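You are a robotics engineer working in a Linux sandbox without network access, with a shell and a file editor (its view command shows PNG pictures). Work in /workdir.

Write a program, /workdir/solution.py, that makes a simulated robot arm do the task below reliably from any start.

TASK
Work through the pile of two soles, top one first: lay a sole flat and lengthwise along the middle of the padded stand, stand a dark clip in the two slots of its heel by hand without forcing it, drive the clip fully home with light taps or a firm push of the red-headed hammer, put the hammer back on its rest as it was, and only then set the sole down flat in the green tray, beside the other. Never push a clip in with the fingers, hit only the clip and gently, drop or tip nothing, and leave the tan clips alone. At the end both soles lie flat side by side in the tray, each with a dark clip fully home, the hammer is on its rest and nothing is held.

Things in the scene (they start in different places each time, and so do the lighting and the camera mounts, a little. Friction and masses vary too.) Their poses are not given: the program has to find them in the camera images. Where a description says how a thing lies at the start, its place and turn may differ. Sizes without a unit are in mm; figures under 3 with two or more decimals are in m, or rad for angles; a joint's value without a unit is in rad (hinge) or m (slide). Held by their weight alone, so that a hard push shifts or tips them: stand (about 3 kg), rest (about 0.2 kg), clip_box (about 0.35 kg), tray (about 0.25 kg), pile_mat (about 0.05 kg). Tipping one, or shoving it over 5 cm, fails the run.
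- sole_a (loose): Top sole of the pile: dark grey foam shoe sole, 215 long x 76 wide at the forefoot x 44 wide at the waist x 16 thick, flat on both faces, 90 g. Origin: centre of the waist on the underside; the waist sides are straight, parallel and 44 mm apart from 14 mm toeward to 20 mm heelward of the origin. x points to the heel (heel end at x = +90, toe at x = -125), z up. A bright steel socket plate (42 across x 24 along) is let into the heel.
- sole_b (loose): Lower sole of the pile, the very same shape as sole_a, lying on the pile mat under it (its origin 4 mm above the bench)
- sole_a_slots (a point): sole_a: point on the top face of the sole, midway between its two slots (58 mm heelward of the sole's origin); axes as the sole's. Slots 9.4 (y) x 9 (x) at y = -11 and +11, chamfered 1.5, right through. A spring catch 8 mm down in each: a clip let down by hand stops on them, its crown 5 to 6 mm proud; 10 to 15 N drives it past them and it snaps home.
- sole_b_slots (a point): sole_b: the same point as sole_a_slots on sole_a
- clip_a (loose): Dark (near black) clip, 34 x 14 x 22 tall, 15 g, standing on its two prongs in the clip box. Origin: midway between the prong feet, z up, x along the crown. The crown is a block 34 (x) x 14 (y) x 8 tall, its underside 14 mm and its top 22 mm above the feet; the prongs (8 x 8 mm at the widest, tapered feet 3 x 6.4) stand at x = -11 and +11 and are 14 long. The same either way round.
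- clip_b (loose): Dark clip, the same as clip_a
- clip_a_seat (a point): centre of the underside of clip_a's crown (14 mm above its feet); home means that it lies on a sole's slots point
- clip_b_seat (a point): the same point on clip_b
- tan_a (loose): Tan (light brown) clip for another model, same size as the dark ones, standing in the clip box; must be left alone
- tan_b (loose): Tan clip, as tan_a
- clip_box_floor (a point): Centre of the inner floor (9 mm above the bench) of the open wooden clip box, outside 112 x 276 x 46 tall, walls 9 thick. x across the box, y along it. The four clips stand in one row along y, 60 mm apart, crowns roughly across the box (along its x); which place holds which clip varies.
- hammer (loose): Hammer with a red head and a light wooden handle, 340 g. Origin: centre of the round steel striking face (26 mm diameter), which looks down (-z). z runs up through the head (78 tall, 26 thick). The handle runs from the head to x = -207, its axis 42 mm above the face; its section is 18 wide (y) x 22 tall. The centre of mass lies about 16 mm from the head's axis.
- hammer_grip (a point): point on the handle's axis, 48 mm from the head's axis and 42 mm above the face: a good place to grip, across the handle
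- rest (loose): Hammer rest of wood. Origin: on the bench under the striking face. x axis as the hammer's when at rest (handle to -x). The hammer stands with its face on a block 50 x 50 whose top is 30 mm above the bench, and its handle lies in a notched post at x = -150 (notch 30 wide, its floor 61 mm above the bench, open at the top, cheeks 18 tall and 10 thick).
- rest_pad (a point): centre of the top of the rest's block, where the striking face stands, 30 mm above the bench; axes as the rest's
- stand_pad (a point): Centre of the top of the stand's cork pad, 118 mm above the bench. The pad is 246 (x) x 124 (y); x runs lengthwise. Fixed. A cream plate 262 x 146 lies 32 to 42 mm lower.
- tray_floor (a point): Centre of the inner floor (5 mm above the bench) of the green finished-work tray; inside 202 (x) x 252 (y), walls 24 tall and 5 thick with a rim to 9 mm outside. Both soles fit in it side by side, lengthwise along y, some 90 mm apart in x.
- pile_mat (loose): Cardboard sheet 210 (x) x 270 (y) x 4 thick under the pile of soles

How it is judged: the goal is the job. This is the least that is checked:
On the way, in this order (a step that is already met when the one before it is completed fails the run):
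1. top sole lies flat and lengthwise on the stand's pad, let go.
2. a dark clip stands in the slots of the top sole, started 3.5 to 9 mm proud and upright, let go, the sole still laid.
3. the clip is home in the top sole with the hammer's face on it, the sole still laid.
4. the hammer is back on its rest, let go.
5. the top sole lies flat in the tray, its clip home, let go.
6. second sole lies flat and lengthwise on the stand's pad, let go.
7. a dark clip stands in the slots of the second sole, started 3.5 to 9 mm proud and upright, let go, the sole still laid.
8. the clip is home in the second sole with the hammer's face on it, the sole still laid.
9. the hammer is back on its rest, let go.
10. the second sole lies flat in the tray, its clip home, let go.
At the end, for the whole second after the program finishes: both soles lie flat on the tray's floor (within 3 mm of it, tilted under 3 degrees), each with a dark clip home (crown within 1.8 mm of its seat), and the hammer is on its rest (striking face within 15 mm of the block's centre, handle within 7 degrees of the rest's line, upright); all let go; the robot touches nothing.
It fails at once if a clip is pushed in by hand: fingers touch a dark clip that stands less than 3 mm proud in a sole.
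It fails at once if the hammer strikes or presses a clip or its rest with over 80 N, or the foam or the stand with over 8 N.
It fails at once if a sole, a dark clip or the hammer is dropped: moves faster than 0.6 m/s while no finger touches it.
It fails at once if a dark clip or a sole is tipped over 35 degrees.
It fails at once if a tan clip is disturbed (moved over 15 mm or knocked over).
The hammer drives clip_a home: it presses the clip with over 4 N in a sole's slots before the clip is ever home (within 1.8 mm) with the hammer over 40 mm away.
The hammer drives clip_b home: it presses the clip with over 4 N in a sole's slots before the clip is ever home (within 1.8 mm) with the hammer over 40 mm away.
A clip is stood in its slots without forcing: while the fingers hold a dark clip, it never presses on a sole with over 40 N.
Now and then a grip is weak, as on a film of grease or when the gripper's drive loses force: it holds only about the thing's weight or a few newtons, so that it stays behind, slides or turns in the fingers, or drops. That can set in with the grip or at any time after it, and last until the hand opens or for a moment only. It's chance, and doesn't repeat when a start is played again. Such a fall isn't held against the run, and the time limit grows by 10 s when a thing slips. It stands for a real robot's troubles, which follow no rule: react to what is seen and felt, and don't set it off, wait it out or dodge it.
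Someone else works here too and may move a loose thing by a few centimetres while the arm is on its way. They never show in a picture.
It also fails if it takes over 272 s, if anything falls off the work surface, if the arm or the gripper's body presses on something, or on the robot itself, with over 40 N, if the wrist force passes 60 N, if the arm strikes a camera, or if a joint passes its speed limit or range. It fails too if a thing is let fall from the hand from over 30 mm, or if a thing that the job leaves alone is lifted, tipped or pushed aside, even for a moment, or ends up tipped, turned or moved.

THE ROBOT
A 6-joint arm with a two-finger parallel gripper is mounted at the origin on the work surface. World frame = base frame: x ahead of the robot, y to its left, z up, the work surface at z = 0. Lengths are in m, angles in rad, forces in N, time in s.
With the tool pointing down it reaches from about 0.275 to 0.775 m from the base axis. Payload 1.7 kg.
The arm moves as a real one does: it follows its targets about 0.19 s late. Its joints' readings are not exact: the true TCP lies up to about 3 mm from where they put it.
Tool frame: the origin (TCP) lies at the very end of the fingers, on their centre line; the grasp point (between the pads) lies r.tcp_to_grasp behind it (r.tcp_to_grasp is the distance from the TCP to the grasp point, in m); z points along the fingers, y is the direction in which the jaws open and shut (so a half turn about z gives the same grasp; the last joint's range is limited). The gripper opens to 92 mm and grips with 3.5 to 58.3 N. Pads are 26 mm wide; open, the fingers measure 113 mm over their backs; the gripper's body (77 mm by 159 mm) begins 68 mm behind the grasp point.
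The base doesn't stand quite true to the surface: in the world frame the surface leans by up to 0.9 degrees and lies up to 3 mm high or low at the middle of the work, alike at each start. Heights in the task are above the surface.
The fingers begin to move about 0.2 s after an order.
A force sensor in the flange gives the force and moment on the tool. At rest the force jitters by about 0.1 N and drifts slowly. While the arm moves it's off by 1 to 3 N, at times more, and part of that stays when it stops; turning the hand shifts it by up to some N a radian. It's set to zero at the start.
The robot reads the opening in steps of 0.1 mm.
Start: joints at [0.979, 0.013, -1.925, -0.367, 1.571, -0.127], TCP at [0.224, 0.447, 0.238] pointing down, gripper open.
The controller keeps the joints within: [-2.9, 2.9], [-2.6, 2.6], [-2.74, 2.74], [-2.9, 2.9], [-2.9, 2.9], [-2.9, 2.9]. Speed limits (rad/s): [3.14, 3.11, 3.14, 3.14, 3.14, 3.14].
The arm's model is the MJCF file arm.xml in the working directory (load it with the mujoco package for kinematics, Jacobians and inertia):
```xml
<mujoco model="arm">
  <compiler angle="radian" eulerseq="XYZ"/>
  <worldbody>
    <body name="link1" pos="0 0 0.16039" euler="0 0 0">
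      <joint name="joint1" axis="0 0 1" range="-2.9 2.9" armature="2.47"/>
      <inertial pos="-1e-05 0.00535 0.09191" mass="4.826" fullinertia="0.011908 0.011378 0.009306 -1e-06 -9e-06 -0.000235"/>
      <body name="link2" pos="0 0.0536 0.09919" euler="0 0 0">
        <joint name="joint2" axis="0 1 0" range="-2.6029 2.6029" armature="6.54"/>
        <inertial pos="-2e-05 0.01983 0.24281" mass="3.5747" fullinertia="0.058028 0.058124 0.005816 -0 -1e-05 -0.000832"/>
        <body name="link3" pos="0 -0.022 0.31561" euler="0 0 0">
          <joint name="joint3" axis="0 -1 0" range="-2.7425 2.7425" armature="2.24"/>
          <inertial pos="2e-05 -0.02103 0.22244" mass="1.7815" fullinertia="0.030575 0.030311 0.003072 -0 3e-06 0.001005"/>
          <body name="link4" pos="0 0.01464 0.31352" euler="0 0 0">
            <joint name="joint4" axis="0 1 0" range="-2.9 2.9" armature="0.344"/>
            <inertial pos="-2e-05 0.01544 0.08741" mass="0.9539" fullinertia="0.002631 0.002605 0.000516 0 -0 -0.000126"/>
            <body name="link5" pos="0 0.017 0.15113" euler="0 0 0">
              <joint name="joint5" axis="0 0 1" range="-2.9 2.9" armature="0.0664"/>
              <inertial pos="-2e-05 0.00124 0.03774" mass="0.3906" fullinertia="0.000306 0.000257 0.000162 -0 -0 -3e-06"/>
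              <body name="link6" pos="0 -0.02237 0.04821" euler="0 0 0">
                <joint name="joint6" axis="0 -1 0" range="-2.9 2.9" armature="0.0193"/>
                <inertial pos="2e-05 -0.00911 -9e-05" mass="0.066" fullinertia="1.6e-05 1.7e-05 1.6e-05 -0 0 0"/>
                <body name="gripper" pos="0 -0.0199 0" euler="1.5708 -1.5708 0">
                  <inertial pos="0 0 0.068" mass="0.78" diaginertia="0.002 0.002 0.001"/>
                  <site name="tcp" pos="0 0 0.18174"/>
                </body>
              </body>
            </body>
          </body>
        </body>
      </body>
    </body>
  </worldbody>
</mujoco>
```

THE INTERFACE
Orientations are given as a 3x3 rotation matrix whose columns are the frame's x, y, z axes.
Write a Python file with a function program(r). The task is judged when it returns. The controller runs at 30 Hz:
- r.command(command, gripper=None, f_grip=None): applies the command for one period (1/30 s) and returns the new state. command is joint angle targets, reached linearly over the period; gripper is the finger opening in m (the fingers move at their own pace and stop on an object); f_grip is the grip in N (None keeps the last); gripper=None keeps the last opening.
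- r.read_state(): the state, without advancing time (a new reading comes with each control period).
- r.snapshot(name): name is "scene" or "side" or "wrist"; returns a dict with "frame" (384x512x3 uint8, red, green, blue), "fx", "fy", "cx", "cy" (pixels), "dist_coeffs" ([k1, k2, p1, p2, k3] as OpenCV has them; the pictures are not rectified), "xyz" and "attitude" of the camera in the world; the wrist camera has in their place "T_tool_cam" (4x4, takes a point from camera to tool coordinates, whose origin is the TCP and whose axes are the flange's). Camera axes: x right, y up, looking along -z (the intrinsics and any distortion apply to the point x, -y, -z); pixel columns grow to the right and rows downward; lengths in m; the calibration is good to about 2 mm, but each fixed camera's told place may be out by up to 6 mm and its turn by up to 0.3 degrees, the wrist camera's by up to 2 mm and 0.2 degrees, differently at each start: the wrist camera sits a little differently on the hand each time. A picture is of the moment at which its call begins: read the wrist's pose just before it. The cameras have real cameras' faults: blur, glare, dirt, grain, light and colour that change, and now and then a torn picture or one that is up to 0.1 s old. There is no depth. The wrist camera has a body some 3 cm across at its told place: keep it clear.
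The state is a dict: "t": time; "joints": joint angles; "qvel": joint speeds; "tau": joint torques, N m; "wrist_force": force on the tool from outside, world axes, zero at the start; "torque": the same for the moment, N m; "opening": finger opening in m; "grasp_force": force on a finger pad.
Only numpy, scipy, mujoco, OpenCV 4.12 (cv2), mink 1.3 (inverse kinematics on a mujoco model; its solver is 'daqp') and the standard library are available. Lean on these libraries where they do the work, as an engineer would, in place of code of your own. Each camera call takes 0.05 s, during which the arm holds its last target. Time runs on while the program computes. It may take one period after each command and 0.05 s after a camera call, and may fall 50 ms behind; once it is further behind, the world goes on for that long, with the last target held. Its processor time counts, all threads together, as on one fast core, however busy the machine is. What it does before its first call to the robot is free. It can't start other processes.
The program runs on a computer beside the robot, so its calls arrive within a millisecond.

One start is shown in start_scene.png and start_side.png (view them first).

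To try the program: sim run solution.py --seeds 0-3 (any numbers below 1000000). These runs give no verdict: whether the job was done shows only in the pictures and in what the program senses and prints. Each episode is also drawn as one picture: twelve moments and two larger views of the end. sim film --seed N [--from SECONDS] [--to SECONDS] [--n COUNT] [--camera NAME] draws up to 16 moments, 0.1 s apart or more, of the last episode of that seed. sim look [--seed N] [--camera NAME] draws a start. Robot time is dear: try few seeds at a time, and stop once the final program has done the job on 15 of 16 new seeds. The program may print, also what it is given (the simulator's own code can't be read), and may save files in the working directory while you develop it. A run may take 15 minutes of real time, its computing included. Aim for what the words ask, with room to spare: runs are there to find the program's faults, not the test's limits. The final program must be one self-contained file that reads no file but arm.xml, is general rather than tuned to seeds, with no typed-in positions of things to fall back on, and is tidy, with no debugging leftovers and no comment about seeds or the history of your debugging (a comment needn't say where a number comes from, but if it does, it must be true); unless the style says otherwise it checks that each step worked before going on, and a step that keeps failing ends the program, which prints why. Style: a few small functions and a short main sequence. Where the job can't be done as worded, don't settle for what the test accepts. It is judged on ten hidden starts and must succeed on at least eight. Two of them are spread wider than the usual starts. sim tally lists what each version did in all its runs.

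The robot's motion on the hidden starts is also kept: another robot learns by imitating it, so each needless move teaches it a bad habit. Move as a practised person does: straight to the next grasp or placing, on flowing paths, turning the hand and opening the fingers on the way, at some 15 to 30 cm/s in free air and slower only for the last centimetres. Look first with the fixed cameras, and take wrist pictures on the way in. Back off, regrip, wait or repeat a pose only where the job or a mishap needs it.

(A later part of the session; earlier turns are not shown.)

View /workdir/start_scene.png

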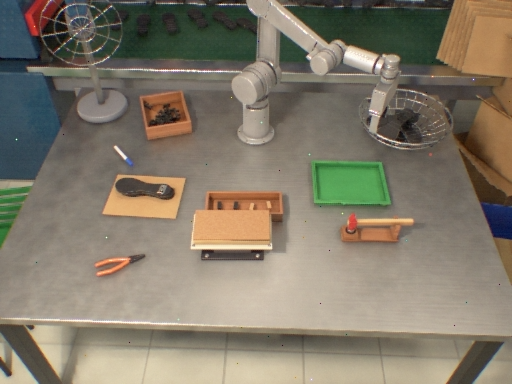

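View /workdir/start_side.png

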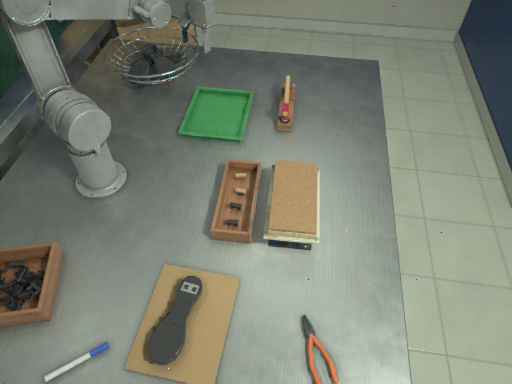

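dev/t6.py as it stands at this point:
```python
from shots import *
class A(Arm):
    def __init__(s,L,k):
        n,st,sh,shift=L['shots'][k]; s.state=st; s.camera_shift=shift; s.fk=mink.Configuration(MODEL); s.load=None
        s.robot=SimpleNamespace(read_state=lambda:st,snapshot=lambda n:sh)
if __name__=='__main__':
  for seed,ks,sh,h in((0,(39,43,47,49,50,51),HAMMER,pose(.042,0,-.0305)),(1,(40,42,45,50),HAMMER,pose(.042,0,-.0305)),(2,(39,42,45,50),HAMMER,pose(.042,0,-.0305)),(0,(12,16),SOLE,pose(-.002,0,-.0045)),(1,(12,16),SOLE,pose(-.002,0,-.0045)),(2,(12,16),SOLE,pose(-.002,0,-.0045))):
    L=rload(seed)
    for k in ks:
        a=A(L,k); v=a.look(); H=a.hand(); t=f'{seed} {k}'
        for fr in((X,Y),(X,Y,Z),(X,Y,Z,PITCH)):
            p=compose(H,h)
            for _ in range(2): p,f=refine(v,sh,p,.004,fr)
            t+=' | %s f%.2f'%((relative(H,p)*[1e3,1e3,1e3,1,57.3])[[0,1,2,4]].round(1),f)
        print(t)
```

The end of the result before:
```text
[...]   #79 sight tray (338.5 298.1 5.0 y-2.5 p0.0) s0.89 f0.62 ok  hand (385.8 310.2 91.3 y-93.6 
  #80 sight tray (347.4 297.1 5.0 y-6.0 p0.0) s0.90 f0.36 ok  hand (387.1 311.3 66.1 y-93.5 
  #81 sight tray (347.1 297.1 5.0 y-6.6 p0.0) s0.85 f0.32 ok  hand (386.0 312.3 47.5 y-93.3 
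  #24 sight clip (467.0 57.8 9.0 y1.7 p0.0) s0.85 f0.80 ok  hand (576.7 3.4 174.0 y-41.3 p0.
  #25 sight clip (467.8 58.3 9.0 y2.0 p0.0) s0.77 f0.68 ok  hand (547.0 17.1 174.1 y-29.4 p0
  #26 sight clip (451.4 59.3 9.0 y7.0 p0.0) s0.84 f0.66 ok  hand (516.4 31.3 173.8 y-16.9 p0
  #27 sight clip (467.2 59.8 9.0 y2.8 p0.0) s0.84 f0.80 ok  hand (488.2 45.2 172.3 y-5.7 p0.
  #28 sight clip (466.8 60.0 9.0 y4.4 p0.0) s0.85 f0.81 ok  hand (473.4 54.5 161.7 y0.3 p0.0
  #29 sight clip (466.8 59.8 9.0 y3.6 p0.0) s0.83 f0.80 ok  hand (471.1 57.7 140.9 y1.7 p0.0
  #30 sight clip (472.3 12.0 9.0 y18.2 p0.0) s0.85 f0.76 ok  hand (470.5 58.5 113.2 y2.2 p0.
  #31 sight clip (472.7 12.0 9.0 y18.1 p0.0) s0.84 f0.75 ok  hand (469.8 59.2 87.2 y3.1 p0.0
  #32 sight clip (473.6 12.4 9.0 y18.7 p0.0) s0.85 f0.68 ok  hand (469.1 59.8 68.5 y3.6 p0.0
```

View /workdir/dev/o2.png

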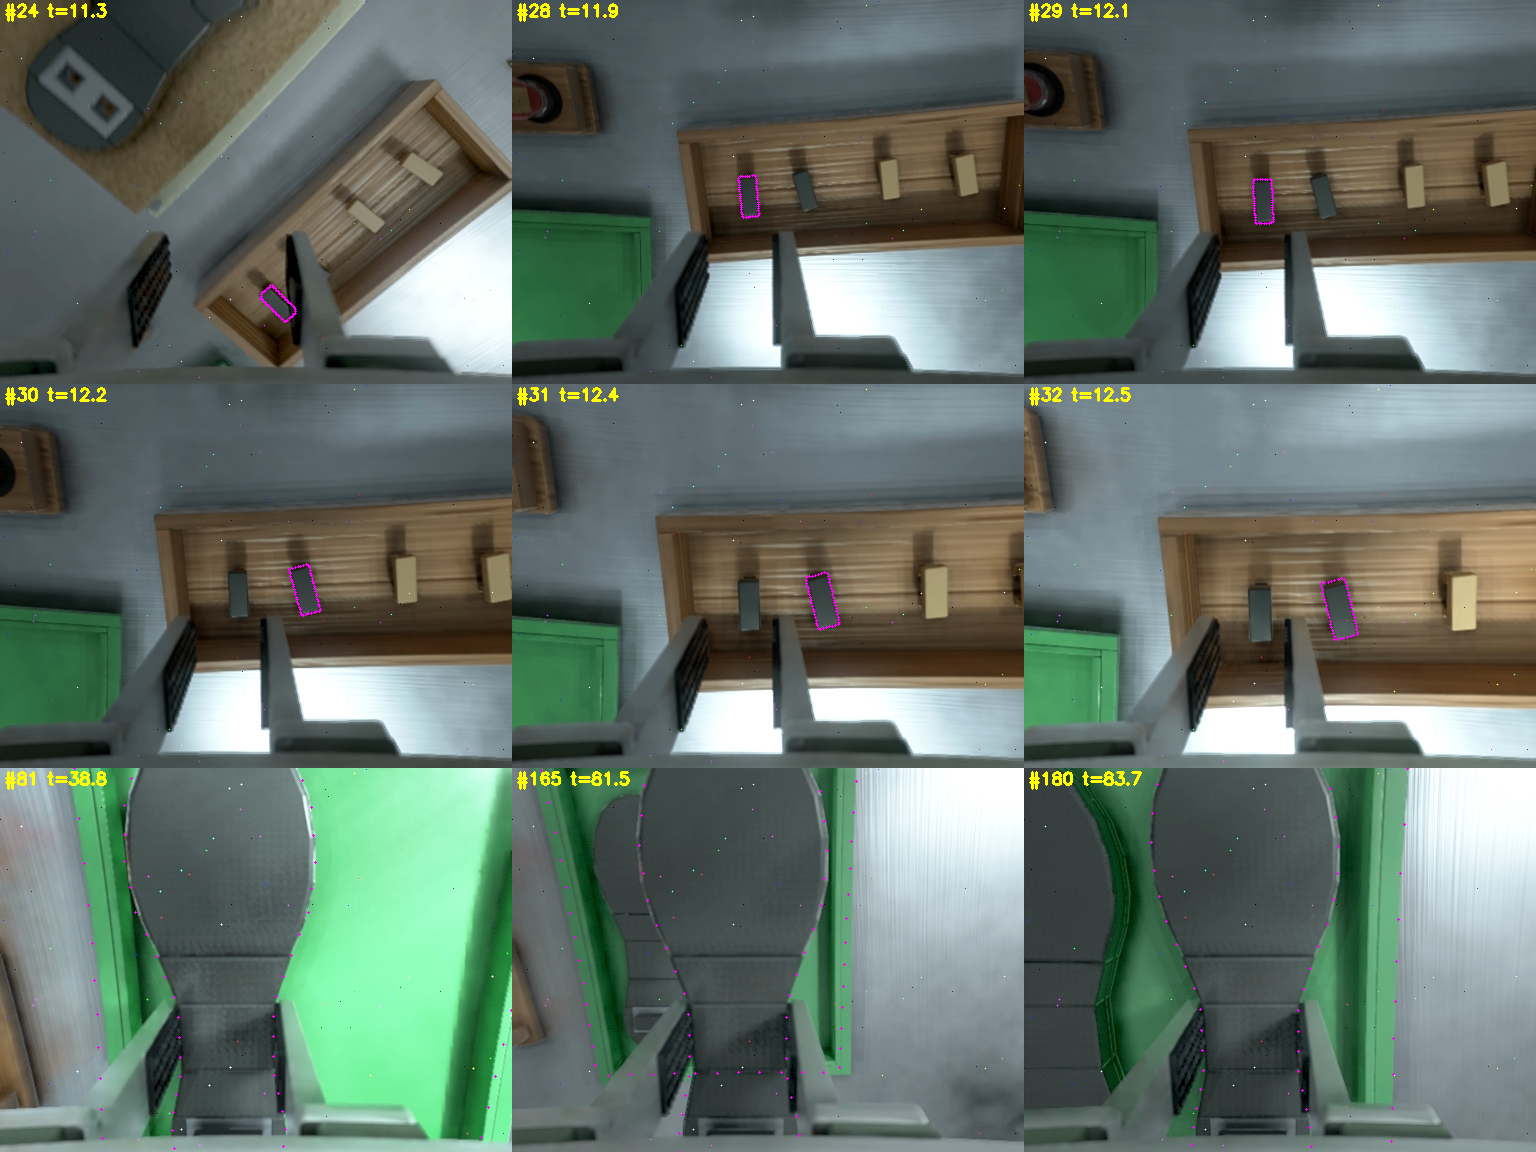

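```bash
cd /workdir/dev && cat > t10.py <<'E'
from t6 import *
from scipy.optimize import differential_evolution
F=[]
for seed,ks in((4,(75,76,77,78,165)),(3,(80,81,82,83)),(5,(93,94,95,96))):
    L=rload(seed)
    for s in L['sights']:
        if s[0] in ks:
            a=A(L,s[0]); v=a.look(); v.hide(placed(compose(a.hand(),s[-1][1]),SOLE_OUTLINE*1.05)); F.append((v,s[-2][0]))
def ev(p): return [refine(v,[(GREEN,block(p[0],p[1],-2,p[2]))],at,.012) for v,at in F]
s=differential_evolution(lambda p:-np.mean([r[1] for r in ev(p)]),[(210,240),(260,290),(12,30)],maxiter=14,popsize=8,seed=0,polish=False)
print(s.x.round(1),s.fun); print([(round(float(r[1]),2),*(r[0][:2]*1e3).round().tolist()) for r in ev(s.x)])
ims=[]
for seed,k in((5,47),(5,60),(5,66),(5,75),(4,44),(4,57),(3,52),(3,141),(3,151),(2,54)):
    L=rload(seed); a=A(L,k); v=a.look(); p=compose(a.hand(),pose(.042,0,-.026)); im=L['shots'][k][2]['frame'][125:250,160:280]
    im=cv2.resize((255*(im/np.percentile(im,97)).clip(0,1)**.7).astype(np.uint8),None,fx=3,fy=3,interpolation=cv2.INTER_CUBIC)
    q=[f for f in L['fits'] if f[0]==k][0][2]
    for at,col in((p,(0,255,0)),(q,(0,255,255))):
        for u in v.pixels(placed(at,v.silhouette(HAMMER[0][1],at,40)[0])): cv2.circle(im,tuple(int(x) for x in (u-[160,125]+.5)*3),1,col,-1)
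    ims.append(im)
cv2.imwrite('dev/o.png',np.vstack([np.hstack(ims[:5]),np.hstack(ims[5:])])[...,::-1])
E
export OMP_NUM_THREADS=1 OPENBLAS_NUM_THREADS=1; python3 t10.py
```

View /workdir/dev/o.png

```text
[220.1 266.2  29.6] -0.8957280799553774
[(0.88, 342.0, 291.0), (0.91, 342.0, 293.0), (0.91, 343.0, 294.0), (0.81, 344.0, 298.0), (0.92, 338.0, 292.0), (0.91, 469.0, -329.0), (0.92, 468.0, -330.0), (0.92, 469.0, -332.0), (0.91, 469.0, -327.0), (0.88, 444.0, -418.0), (0.89, 444.0, -419.0), (0.89, 444.0, -420.0), (0.9, 445.0, -415.0)]
```

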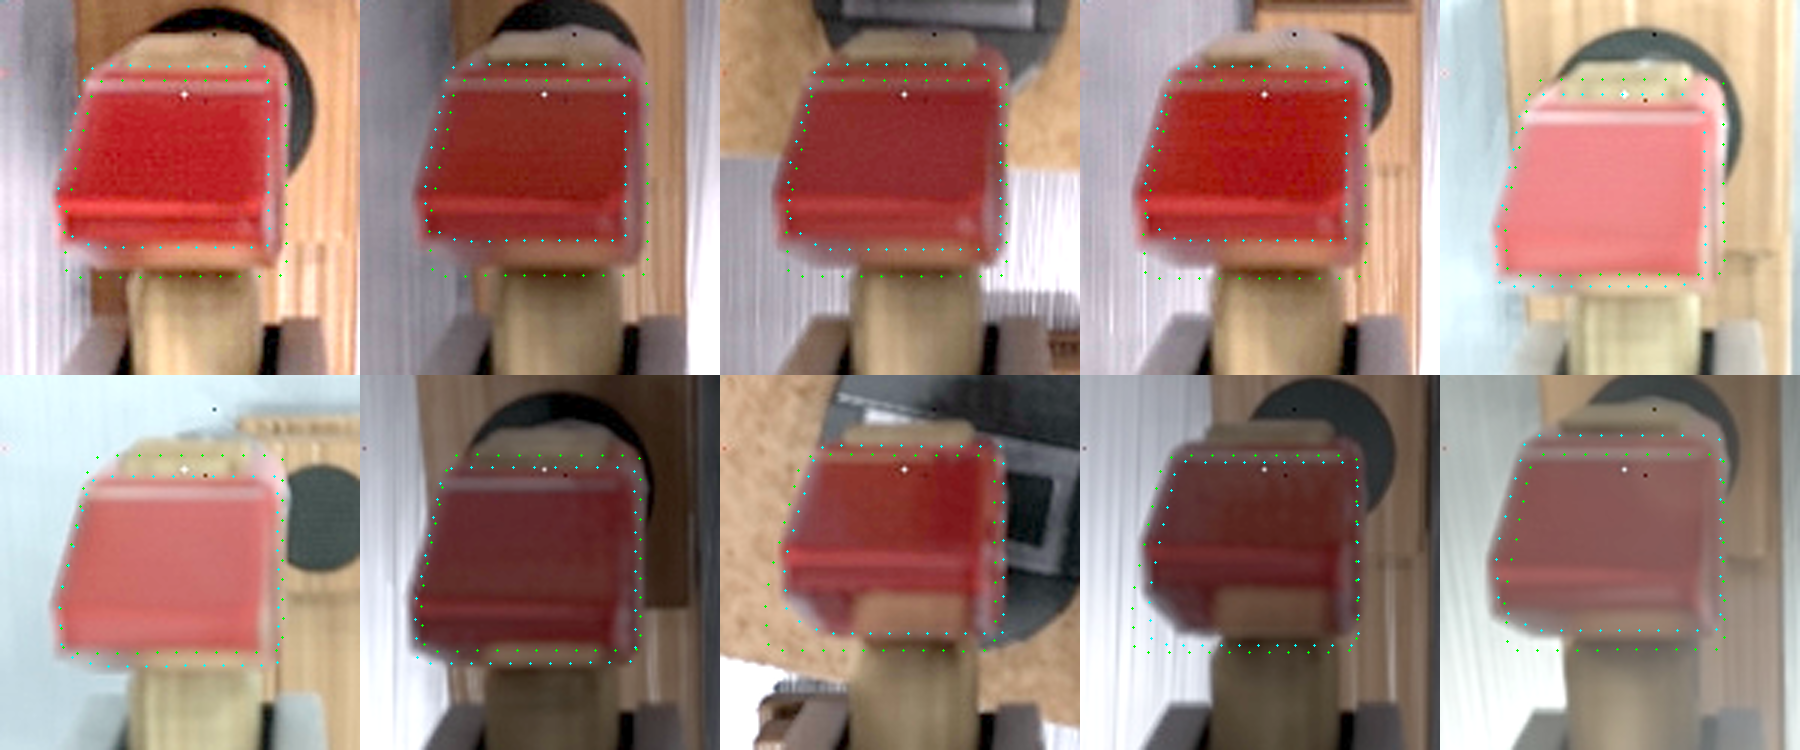

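```bash
cd /workdir/dev && cat > t11.py <<'E'
from t6 import *
def sides(v,at,z):
    out=[]
    for ax,sg in((0,1),(0,-1),(1,1),(1,-1)):
        t=np.linspace(-.09,.09,19); o=np.linspace(-.012,.012,61); P=np.zeros((19,61,3)); P[...,1-ax]=t[:,None]; P[...,ax]=sg*((.11,.135)[ax]+o); P[...,2]=z
        c,cl=v.sample(placed(at,P)); d=(-np.gradient(c@np.float32(GREEN),axis=1)).clip(0)**4; g=d@o/(d.sum(1)+1e-15); ok=cl.min(1)>0
        out.append(round(float(np.median(g[ok])*1e3),1) if ok.sum()>2 else None)
    return out
for i,g in((0,pose(.365,.4235,.005,np.radians(-4))),(1,pose(.4375,-.3765,.005,np.radians(4.6)))):
    for sh in pickle.load(open(f'data/ex{i}.pkl','rb'))[1]:
        if sh[0]=='tray': v=View(sh[4],TO_BENCH@fk(sh[2])@sh[4]['T_tool_cam']); print(i,round(v.eye[2],3),sides(v,g,.024))
for seed,ks,g in((4,(75,76,77,78,79,80,81,165,170,180),pose(.340,.294,.005,np.radians(-3.2))),):
    L=rload(seed)
    for s in L['sights']:
        if s[0] in ks:
            a=A(L,s[0]); v=a.look(); v.hide(placed(compose(a.hand(),s[-1][1]),SOLE_OUTLINE*1.05)); print(s[0],round(v.eye[2],3),sides(v,g,.024))
E
python3 t11.py
```

```text
0 0.365 [-3.1, -0.5, -0.6, 0.6]
0 0.286 [-3.2, -2.2, None, -7.5]
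1 0.36 [3.7, -0.8, -0.4, -0.9]
1 0.281 [5.4, -1.5, None, -5.2]
75 0.337 [None, 0.2, -0.4, None]
76 0.329 [None, 0.5, 0.6, None]
77 0.306 [None, 0.3, 1.3, None]
78 0.279 [None, -0.2, None, None]
79 0.252 [None, -0.3, None, None]
80 0.227 [None, None, None, None]
81 0.209 [-2.3, None, None, None]
165 0.318 [-0.2, -5.0, None, None]
170 0.203 [None, -3.7, None, None]
180 0.187 [None, -3.3, None, None]
```

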